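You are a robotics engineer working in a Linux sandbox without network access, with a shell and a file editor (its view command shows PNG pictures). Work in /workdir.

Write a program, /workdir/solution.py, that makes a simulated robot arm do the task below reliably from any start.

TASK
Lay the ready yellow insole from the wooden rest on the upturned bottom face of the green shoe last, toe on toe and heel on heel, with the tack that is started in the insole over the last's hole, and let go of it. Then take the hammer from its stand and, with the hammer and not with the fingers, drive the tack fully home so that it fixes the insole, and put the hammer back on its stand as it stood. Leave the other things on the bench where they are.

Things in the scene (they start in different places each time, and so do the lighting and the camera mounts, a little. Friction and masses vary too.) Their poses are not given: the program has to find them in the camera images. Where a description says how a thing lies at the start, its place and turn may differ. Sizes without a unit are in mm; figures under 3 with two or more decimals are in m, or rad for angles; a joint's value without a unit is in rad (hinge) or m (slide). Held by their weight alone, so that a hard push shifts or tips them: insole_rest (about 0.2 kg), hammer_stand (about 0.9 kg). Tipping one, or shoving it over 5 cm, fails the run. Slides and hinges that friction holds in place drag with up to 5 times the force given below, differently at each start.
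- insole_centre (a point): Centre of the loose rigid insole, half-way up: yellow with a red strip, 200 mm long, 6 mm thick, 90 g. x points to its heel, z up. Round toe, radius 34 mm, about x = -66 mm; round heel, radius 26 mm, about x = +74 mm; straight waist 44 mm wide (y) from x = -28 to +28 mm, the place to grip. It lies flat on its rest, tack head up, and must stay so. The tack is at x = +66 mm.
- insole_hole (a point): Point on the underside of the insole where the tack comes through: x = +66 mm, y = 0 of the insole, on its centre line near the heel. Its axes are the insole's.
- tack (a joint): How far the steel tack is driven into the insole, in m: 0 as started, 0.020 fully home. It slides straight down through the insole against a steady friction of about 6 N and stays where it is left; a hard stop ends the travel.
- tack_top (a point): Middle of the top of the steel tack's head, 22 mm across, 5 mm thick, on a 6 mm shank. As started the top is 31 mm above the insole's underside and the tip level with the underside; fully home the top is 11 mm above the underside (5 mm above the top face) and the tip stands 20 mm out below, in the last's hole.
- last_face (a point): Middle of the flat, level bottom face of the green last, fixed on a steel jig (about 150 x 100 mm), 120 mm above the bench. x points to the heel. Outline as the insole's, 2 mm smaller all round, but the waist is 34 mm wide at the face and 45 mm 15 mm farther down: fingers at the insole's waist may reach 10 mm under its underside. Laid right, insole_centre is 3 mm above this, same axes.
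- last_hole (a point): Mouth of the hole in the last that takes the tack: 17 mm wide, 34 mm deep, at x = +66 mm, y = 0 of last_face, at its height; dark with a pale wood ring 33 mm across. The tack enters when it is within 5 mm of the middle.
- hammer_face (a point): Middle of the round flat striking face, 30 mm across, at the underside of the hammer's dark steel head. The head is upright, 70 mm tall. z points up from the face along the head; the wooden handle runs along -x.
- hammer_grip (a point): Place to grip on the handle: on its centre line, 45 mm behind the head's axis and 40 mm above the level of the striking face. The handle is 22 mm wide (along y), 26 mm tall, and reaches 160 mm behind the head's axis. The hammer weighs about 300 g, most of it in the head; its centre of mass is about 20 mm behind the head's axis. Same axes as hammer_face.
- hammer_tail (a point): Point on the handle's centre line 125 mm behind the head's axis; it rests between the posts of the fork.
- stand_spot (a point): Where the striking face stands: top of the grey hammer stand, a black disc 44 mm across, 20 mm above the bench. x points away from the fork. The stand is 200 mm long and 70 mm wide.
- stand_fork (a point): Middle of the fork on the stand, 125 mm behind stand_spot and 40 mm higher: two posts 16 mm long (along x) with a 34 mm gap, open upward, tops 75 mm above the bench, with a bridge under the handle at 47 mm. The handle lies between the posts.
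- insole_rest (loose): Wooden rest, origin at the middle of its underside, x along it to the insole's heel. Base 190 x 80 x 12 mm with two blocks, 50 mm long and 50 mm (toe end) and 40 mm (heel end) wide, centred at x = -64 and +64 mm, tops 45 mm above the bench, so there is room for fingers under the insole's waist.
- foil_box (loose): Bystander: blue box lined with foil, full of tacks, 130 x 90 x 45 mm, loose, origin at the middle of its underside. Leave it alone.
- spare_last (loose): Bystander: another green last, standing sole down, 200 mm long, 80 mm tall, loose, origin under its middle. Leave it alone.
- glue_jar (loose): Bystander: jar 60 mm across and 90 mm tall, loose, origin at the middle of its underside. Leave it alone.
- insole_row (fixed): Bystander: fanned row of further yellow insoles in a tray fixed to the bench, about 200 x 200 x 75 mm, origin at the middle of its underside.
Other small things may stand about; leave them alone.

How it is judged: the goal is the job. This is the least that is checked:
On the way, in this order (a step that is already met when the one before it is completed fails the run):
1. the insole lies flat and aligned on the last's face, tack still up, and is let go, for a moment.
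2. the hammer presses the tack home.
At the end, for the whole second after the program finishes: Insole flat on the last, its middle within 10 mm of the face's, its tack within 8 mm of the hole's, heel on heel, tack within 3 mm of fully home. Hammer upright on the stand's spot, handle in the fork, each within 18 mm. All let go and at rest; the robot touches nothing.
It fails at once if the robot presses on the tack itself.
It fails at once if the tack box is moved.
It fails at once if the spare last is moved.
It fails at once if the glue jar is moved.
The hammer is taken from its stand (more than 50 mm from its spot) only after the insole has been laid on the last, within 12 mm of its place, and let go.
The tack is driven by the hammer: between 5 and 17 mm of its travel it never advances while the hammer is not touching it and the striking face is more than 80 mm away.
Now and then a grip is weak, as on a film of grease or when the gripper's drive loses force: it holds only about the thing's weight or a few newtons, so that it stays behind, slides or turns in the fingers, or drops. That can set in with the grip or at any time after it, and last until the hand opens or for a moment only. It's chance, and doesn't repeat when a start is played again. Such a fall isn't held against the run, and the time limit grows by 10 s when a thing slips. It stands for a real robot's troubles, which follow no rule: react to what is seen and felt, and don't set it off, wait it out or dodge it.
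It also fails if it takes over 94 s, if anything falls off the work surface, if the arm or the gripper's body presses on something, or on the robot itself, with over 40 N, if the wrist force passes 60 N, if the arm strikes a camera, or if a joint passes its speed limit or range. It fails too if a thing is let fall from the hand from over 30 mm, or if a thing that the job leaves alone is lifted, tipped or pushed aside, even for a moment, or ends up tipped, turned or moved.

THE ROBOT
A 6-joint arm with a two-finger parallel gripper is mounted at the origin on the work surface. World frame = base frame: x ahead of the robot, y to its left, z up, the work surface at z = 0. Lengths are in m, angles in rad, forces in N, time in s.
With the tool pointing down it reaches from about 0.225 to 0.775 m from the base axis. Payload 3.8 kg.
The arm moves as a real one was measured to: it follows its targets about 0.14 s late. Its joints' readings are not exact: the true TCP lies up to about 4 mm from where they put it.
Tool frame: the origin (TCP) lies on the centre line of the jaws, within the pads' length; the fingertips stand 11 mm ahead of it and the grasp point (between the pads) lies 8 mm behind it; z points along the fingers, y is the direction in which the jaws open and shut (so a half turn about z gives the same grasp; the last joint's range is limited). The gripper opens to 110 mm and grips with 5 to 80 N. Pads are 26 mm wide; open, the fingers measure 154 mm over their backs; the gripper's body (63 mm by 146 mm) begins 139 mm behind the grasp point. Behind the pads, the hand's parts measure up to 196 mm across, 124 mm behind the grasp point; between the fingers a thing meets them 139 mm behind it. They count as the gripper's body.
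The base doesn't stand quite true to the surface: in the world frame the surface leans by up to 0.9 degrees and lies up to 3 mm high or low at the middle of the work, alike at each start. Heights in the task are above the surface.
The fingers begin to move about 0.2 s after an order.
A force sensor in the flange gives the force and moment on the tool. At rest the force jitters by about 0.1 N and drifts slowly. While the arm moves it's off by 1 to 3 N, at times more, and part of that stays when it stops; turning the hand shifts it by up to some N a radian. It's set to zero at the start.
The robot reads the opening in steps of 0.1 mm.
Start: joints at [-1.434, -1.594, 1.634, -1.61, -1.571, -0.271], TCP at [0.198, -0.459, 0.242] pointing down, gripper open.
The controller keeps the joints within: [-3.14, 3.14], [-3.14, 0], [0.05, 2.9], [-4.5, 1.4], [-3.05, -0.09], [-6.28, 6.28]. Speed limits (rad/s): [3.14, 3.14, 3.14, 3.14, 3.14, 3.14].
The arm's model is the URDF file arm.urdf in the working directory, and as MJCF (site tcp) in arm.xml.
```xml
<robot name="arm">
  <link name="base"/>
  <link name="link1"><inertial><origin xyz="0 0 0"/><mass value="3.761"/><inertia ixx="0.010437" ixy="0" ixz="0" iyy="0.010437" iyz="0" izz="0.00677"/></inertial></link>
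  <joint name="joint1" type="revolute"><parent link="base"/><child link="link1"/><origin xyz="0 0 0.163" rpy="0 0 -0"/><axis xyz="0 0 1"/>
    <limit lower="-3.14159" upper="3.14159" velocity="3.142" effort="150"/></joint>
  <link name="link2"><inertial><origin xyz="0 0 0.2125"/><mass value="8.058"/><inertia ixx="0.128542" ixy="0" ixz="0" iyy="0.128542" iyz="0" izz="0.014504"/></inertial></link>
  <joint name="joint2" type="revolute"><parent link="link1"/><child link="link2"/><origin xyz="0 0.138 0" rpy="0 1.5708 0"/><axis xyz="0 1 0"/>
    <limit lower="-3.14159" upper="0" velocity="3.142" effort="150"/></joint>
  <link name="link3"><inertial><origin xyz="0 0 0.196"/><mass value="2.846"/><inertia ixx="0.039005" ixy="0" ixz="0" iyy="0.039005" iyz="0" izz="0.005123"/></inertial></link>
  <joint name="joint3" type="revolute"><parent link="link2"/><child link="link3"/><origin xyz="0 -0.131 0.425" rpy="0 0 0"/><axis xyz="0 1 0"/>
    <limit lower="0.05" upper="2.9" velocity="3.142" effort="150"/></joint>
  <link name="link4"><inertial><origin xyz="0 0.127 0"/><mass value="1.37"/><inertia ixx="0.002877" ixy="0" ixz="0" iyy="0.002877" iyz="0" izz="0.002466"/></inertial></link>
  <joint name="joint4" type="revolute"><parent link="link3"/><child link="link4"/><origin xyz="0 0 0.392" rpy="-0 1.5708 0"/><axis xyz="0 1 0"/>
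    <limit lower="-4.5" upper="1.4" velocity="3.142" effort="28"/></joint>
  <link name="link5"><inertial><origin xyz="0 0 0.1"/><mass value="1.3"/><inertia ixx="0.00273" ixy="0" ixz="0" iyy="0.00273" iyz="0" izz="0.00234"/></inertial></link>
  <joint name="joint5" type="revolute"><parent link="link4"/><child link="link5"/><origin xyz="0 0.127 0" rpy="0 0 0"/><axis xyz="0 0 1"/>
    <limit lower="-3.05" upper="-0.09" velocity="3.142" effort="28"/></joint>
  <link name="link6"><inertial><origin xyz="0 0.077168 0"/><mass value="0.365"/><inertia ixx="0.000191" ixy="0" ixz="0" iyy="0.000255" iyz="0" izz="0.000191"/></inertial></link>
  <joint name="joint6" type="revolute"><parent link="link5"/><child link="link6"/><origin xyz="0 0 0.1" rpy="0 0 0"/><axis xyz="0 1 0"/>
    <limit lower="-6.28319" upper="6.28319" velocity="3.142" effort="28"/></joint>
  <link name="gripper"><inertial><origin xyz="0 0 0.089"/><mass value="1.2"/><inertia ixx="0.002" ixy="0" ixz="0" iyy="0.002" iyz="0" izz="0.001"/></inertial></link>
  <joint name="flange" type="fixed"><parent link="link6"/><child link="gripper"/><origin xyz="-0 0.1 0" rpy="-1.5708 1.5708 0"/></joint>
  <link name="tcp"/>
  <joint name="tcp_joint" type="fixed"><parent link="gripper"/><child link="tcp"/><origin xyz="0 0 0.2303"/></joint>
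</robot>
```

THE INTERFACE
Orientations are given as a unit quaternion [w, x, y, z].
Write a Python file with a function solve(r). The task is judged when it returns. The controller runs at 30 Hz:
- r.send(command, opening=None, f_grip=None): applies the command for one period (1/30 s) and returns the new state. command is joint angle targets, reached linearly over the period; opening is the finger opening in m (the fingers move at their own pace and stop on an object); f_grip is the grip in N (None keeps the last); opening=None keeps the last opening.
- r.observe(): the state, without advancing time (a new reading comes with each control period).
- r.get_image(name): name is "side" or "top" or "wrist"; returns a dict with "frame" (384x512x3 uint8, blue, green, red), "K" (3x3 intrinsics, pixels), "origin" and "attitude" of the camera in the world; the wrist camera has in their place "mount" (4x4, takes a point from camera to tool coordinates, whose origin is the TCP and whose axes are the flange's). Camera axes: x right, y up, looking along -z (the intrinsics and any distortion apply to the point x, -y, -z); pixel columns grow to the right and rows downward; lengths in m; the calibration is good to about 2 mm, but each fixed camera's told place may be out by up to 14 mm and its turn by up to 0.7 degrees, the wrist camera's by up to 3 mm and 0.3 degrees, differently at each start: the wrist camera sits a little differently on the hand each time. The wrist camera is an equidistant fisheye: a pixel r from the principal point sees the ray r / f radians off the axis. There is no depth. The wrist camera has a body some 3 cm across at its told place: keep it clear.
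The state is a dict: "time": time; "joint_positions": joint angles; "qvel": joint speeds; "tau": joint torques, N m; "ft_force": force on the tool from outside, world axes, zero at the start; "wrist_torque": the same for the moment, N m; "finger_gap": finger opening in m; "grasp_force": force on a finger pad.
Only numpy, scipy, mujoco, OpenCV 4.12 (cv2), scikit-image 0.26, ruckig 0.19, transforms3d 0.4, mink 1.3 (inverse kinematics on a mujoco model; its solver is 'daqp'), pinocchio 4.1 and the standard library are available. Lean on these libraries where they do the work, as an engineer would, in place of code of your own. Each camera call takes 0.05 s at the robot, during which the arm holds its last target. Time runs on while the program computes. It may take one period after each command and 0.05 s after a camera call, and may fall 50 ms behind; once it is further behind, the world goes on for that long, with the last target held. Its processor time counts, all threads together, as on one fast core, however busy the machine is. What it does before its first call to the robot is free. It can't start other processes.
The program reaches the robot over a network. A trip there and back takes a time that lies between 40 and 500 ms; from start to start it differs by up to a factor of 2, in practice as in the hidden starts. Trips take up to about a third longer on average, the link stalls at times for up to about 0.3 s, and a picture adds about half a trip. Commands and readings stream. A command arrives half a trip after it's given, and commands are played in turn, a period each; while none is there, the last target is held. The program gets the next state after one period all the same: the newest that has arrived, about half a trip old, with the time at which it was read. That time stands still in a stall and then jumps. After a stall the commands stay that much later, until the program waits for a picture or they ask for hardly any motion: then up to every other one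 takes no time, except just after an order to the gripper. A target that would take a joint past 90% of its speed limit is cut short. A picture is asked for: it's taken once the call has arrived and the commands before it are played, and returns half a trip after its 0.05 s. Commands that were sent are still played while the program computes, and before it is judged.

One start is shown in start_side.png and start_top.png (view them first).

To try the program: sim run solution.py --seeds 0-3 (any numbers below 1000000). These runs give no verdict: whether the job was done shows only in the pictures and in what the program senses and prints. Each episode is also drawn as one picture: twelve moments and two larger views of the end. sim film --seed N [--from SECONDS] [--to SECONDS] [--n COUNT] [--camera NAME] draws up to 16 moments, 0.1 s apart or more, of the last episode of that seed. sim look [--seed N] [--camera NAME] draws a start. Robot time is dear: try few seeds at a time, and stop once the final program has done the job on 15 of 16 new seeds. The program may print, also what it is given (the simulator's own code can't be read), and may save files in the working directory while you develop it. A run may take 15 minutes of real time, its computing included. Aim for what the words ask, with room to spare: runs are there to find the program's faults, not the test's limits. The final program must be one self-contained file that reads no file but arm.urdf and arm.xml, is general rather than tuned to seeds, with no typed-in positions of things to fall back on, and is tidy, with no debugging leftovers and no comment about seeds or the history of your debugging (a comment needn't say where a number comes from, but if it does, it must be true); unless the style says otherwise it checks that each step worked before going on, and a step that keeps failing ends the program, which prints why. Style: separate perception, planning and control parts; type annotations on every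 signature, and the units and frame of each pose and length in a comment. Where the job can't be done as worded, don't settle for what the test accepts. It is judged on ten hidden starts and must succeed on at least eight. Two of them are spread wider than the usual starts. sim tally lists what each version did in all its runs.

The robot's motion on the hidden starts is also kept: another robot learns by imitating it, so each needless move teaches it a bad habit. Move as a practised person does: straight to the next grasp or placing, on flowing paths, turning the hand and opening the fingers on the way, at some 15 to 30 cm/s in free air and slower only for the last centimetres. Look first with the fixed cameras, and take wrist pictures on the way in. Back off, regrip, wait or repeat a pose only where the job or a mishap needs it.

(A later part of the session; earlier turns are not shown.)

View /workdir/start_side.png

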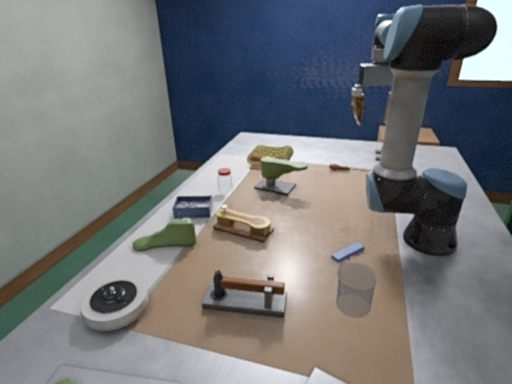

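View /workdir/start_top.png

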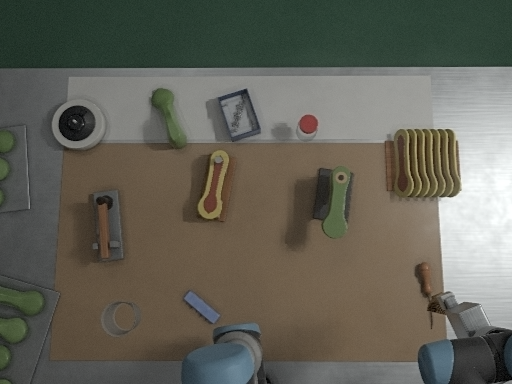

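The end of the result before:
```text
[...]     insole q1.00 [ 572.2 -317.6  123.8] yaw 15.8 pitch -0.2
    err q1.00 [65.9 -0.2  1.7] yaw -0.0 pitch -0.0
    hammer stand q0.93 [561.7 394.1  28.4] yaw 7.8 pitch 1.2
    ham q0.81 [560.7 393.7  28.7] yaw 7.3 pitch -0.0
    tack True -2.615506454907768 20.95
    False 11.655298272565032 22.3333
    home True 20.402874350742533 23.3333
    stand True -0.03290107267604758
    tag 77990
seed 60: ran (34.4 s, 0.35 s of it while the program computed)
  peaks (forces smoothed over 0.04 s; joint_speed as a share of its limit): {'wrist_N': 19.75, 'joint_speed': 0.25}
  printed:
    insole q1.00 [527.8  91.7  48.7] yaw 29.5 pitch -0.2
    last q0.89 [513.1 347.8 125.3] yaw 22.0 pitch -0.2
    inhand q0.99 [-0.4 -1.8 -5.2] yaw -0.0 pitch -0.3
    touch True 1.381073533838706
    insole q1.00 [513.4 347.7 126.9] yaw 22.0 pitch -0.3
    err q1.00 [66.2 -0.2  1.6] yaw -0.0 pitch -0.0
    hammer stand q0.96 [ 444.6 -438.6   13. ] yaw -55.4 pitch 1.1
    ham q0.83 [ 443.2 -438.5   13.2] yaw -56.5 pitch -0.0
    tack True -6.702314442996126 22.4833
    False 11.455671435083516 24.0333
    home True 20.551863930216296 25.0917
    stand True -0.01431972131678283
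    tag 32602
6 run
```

```bash
cd /workdir; python -c "
exec(open('an.py').read());plot(47849,12,25);sheet(47849)"; sim film --seed 8 --from 16.5 --to 24 --n 16 --camera side
```

View /workdir/v.png

View /workdir/v2.png

```text
picture: /workdir/pics/part_0_8.png
```

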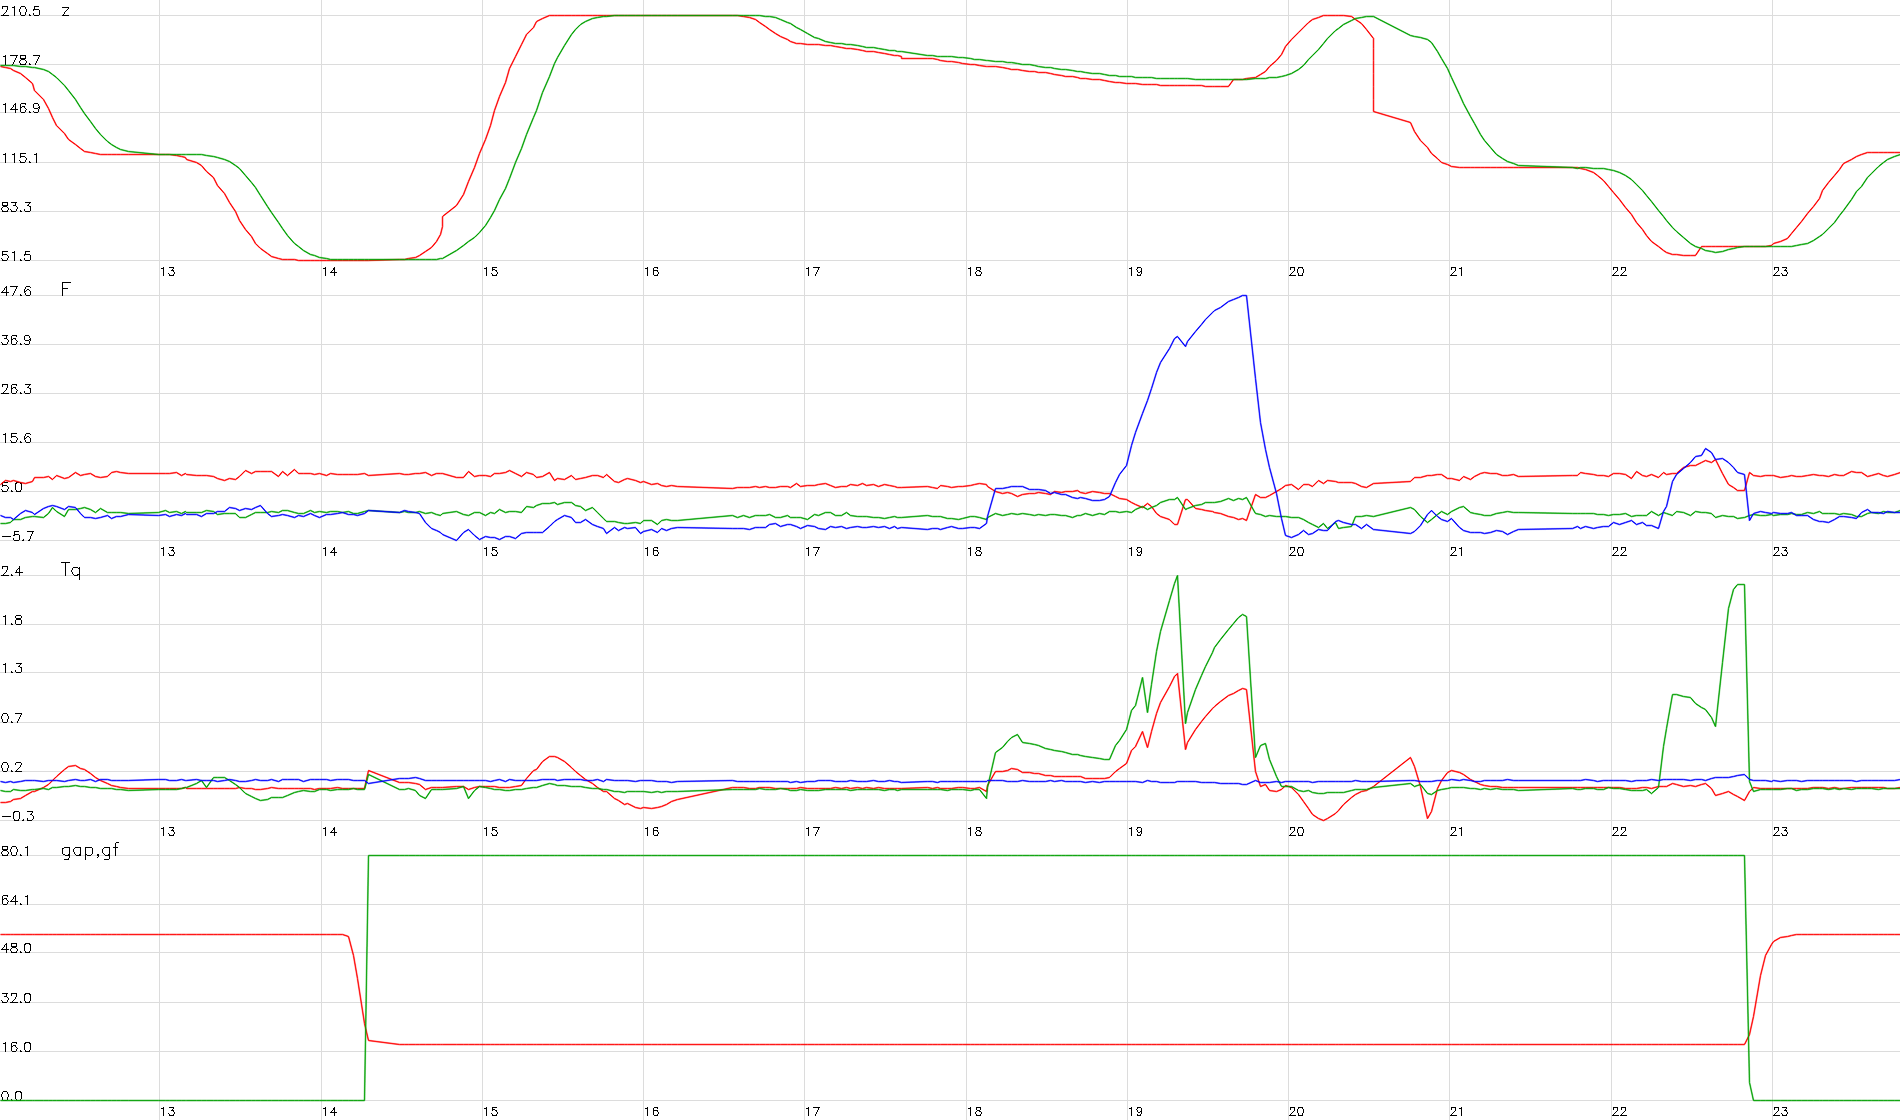

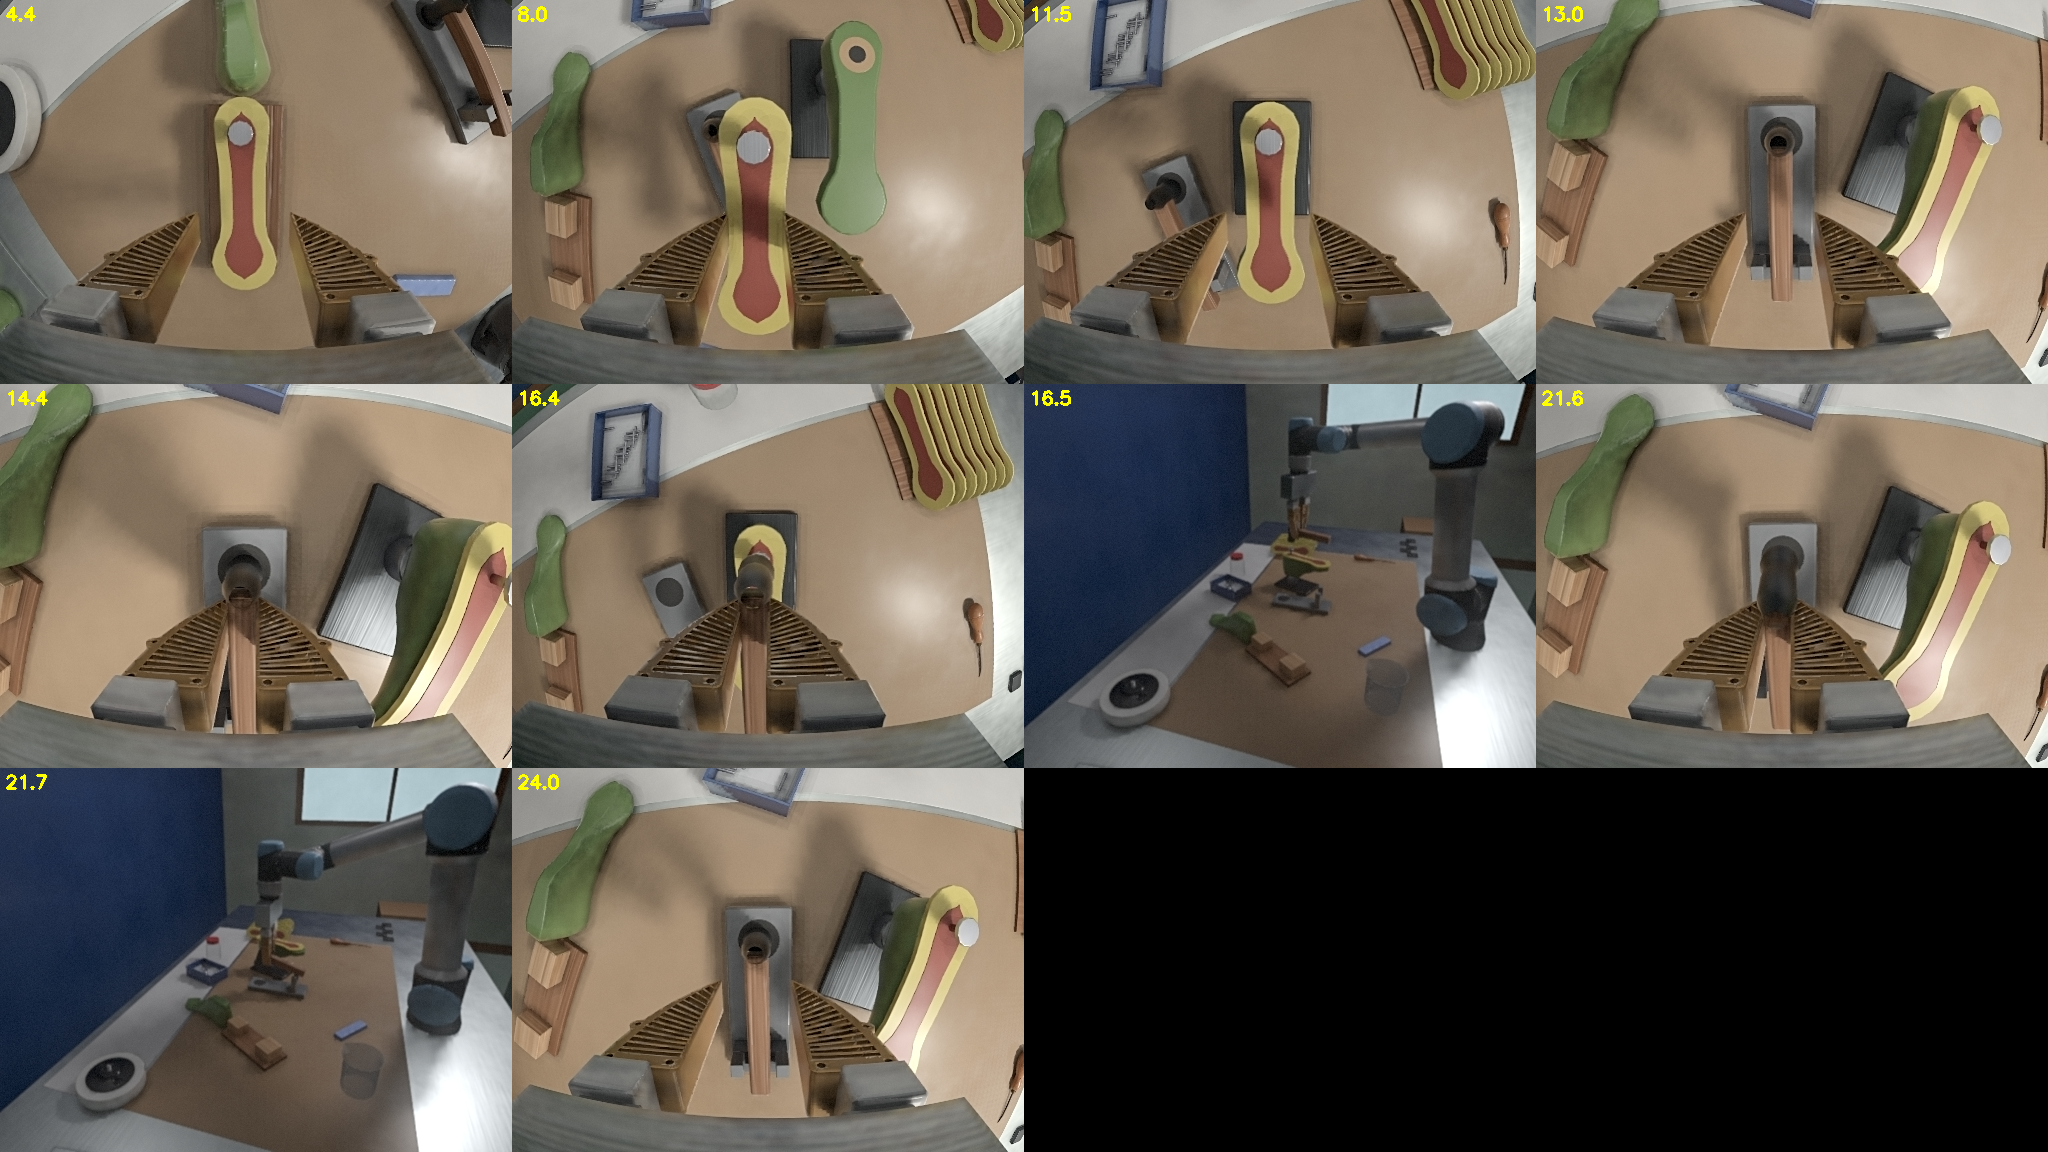

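```bash
cd /workdir; cat > t6.py <<'E'
exec(open('an.py').read())
o=[];o2=[]
for tag in (94381,15413,47849,83483,77990,32602):
    log,imgs=load(tag)
    print(tag,sorted({round(l[3]['finger_gap']*1e3,1) for l in log if l[3]['grasp_force']>20}))
    w=[i for i in imgs if i[0]=='wrist']
    o.append(np.hstack([cv2.resize(w[k][1]['frame'][140:260,212:272],None,fx=3.5,fy=3.5,interpolation=cv2.INTER_CUBIC) for k in (4,5,6)]))
    v=wv(w[3]);S=search(fixed_view(imgs[0][1]),STAND,.02).pose;s=measure(v,STAND,search_near(v,STAND,S,.036,.12).pose,SP)
    o2.append(draw(v,[(STAND,s.pose)],4)[300:1300,840:1180])
cv2.imwrite('v.png',np.vstack([np.hstack(o[:3]),np.hstack(o[3:])]));cv2.imwrite('v2.png',np.hstack(o2))
dump(47849,14.1,14.8);dump(47849,18,19.1)
E
python t6.py
```

View /workdir/v.png

View /workdir/v2.png

```text
94381 [19.6, 41.3]
15413 [19.5, 41.3]
47849 [18.2, 19.6, 41.3]
83483 [19.6, 41.3]
77990 [19.6, 41.3]
32602 [19.6, 41.3]
14.10 cmd 51.50 z 51.79 [8.6 0.6 0. ] [ 0.01 -0.01  0.1 ] gap 53.9 gf 0.0 0.0
14.13 cmd 51.50 z 51.67 [8.5 0.4 0.2] [-0.   -0.01  0.1 ] gap 53.9 gf 0.0 0.0
14.17 cmd 51.50 z 51.61 [ 8.6  0.4 -0.1] [-0.   -0.01  0.1 ] gap 53.4 gf 0.0 0.0
14.20 cmd 51.50 z 51.55 [ 8.6  0.  -0.1] [ 0.   -0.    0.09] gap 47.1 gf 0.0 0.0
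14.22 cmd 51.50 z 51.56 [ 8.6  0.  -0.3] [-0.   -0.01  0.09] gap 39.8 gf 0.0 0.0
14.27 cmd 51.50 z 51.50 [8.7 0.5 0.2] [ 0.   -0.01  0.09] gap 24.9 gf 0.0 0.0
14.29 cmd 51.50 z 51.54 [8.3 0.8 0.6] [0.2  0.15 0.06] gap 19.6 gf 79.9 0.0
14.48 cmd 51.53 z 51.54 [8.8 0.2 0.4] [ 0.07 -0.01  0.12] gap 18.2 gf 80.1 0.0
14.52 cmd 51.70 z 51.53 [8.6 0.5 0.6] [ 0.07 -0.    0.11] gap 18.2 gf 80.0 0.0
14.54 cmd 52.17 z 51.53 [8.5 0.3 0.6] [0.06 0.   0.11] gap 18.2 gf 80.0 0.0
14.58 cmd 53.08 z 51.52 [8.8 0.4 0.3] [ 0.06 -0.02  0.12] gap 18.2 gf 80.0 0.0
14.61 cmd 54.59 z 51.54 [8.8 0.4 0. ] [ 0.04 -0.07  0.11] gap 18.2 gf 80.0 0.0
14.65 cmd 56.83 z 51.56 [ 8.9  0.1 -1.9] [-0.01 -0.11  0.09] gap 18.2 gf 80.0 0.0
14.68 cmd 59.84 z 51.69 [ 8.4  0.2 -3.3] [ 0.01 -0.01  0.09] gap 18.2 gf 80.0 0.0
14.72 cmd 63.63 z 51.99 [ 8.8 -0.1 -3.6] [ 0.01 -0.01  0.09] gap 18.2 gf 80.0 0.0
14.74 cmd 68.20 z 52.54 [ 8.8 -0.4 -4.1] [ 0.01 -0.01  0.09] gap 18.2 gf 80.0 0.0
14.75 cmd 73.55 z 52.75 [ 8.8  0.1 -4.5] [ 0.02 -0.01  0.09] gap 18.2 gf 80.0 0.0
14.75 cmd 79.67 z 52.75 [ 8.8  0.1 -4.5] [ 0.02 -0.01  0.09] gap 18.2 gf 80.0 0.0
18.02 cmd 178.68 z 182.19 [ 6.1 -0.7 -2.9] [-0.   -0.02  0.08] gap 18.2 gf 80.0 0.0
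18.05 cmd 178.19 z 181.87 [ 6.3 -0.6 -3. ] [ 0.   -0.01  0.08] gap 18.2 gf 80.0 0.0
18.08 cmd 177.87 z 181.40 [ 6.6 -0.8 -3.2] [ 0.01 -0.01  0.08] gap 18.2 gf 80.0 0.0
18.12 cmd 177.40 z 180.91 [ 6.3 -1.2 -2.2] [-0.03 -0.11  0.08] gap 18.2 gf 80.0 0.0
18.13 cmd 176.91 z 180.80 [ 6.  -0.8 -0.6] [0.03 0.01 0.08] gap 18.2 gf 80.1 0.0
18.18 cmd 176.80 z 180.40 [ 4.8 -0.   5.4] [0.19 0.39 0.09] gap 18.2 gf 80.1 0.0
18.23 cmd 176.20 z 180.05 [ 4.4 -0.3  5.5] [0.19 0.45 0.09] gap 18.2 gf 80.0 0.0
18.26 cmd 175.60 z 179.69 [ 4.7 -0.3  5.7] [0.2  0.52 0.08] gap 18.2 gf 80.0 0.0
18.28 cmd 175.19 z 179.39 [4.3 0.  6. ] [0.22 0.56 0.08] gap 18.2 gf 80.0 0.0
18.32 cmd 174.89 z 179.02 [ 3.8 -0.1  6. ] [0.22 0.59 0.08] gap 18.2 gf 80.0 0.0
18.35 cmd 174.52 z 178.63 [4.2 0.1 5.9] [0.18 0.51 0.09] gap 18.2 gf 80.0 0.0
18.39 cmd 174.13 z 178.09 [ 4.3 -0.2  5.2] [0.18 0.5  0.08] gap 18.2 gf 80.0 0.0
18.43 cmd 173.59 z 177.64 [ 4.5 -0.4  5.4] [0.17 0.49 0.08] gap 18.2 gf 80.0 0.0
18.45 cmd 173.14 z 177.38 [ 4.7 -0.1  5.4] [0.16 0.48 0.08] gap 18.2 gf 80.0 0.0
18.49 cmd 172.88 z 176.74 [ 4.4 -0.3  5.1] [0.15 0.44 0.08] gap 18.2 gf 80.0 0.0
18.52 cmd 172.28 z 176.28 [ 4.2 -0.2  4.4] [0.14 0.43 0.09] gap 18.2 gf 80.0 0.0
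18.55 cmd 171.78 z 175.95 [ 4.9 -0.3  4.7] [0.14 0.42 0.08] gap 18.2 gf 80.0 0.0
18.59 cmd 171.45 z 175.41 [ 4.7 -0.4  4.1] [0.14 0.41 0.08] gap 18.2 gf 80.0 0.0
18.62 cmd 170.91 z 175.12 [ 4.9 -0.5  4.2] [0.14 0.4  0.08] gap 18.2 gf 80.0 0.0
18.66 cmd 170.62 z 174.56 [ 4.9 -0.7  3.6] [0.13 0.38 0.08] gap 18.2 gf 80.0 0.0
18.69 cmd 170.06 z 174.09 [ 5.  -0.4  3.2] [0.13 0.38 0.08] gap 18.2 gf 80.0 0.0
18.71 cmd 169.59 z 173.89 [ 4.5 -0.4  3.5] [0.14 0.37 0.08] gap 18.2 gf 80.0 0.0
18.74 cmd 169.39 z 173.46 [4.4 0.1 3.3] [0.11 0.35 0.07] gap 18.2 gf 80.0 0.0
18.78 cmd 168.96 z 172.86 [ 4.8 -0.3  2.8] [0.12 0.34 0.08] gap 18.2 gf 80.0 0.0
18.82 cmd 168.36 z 172.30 [4.7 0.  2.9] [0.11 0.33 0.07] gap 18.2 gf 80.0 0.0
18.86 cmd 167.80 z 171.82 [ 4.4 -0.1  3.1] [0.11 0.32 0.08] gap 18.2 gf 80.0 0.0
18.89 cmd 167.32 z 171.39 [4.5 0.4 3.7] [0.12 0.33 0.08] gap 18.2 gf 80.0 0.0
18.93 cmd 166.89 z 171.01 [3.7 0.5 6.8] [0.19 0.48 0.08] gap 18.2 gf 80.0 0.0
18.95 cmd 166.51 z 170.83 [3.3 0.3 8.5] [0.22 0.53 0.08] gap 18.2 gf 80.0 0.0
18.99 cmd 166.33 z 170.53 [ 3.1  0.4 10.4] [0.28 0.65 0.08] gap 18.2 gf 80.0 0.0
19.02 cmd 166.03 z 170.37 [ 2.5  0.3 14.9] [0.41 0.86 0.08] gap 18.2 gf 80.0 0.0
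19.05 cmd 165.87 z 170.21 [ 2.   0.9 17.8] [0.47 0.92 0.08] gap 18.2 gf 80.0 0.0
19.09 cmd 165.71 z 169.98 [ 1.3  1.5 21.8] [0.63 1.22 0.07] gap 18.2 gf 80.0 0.0
```

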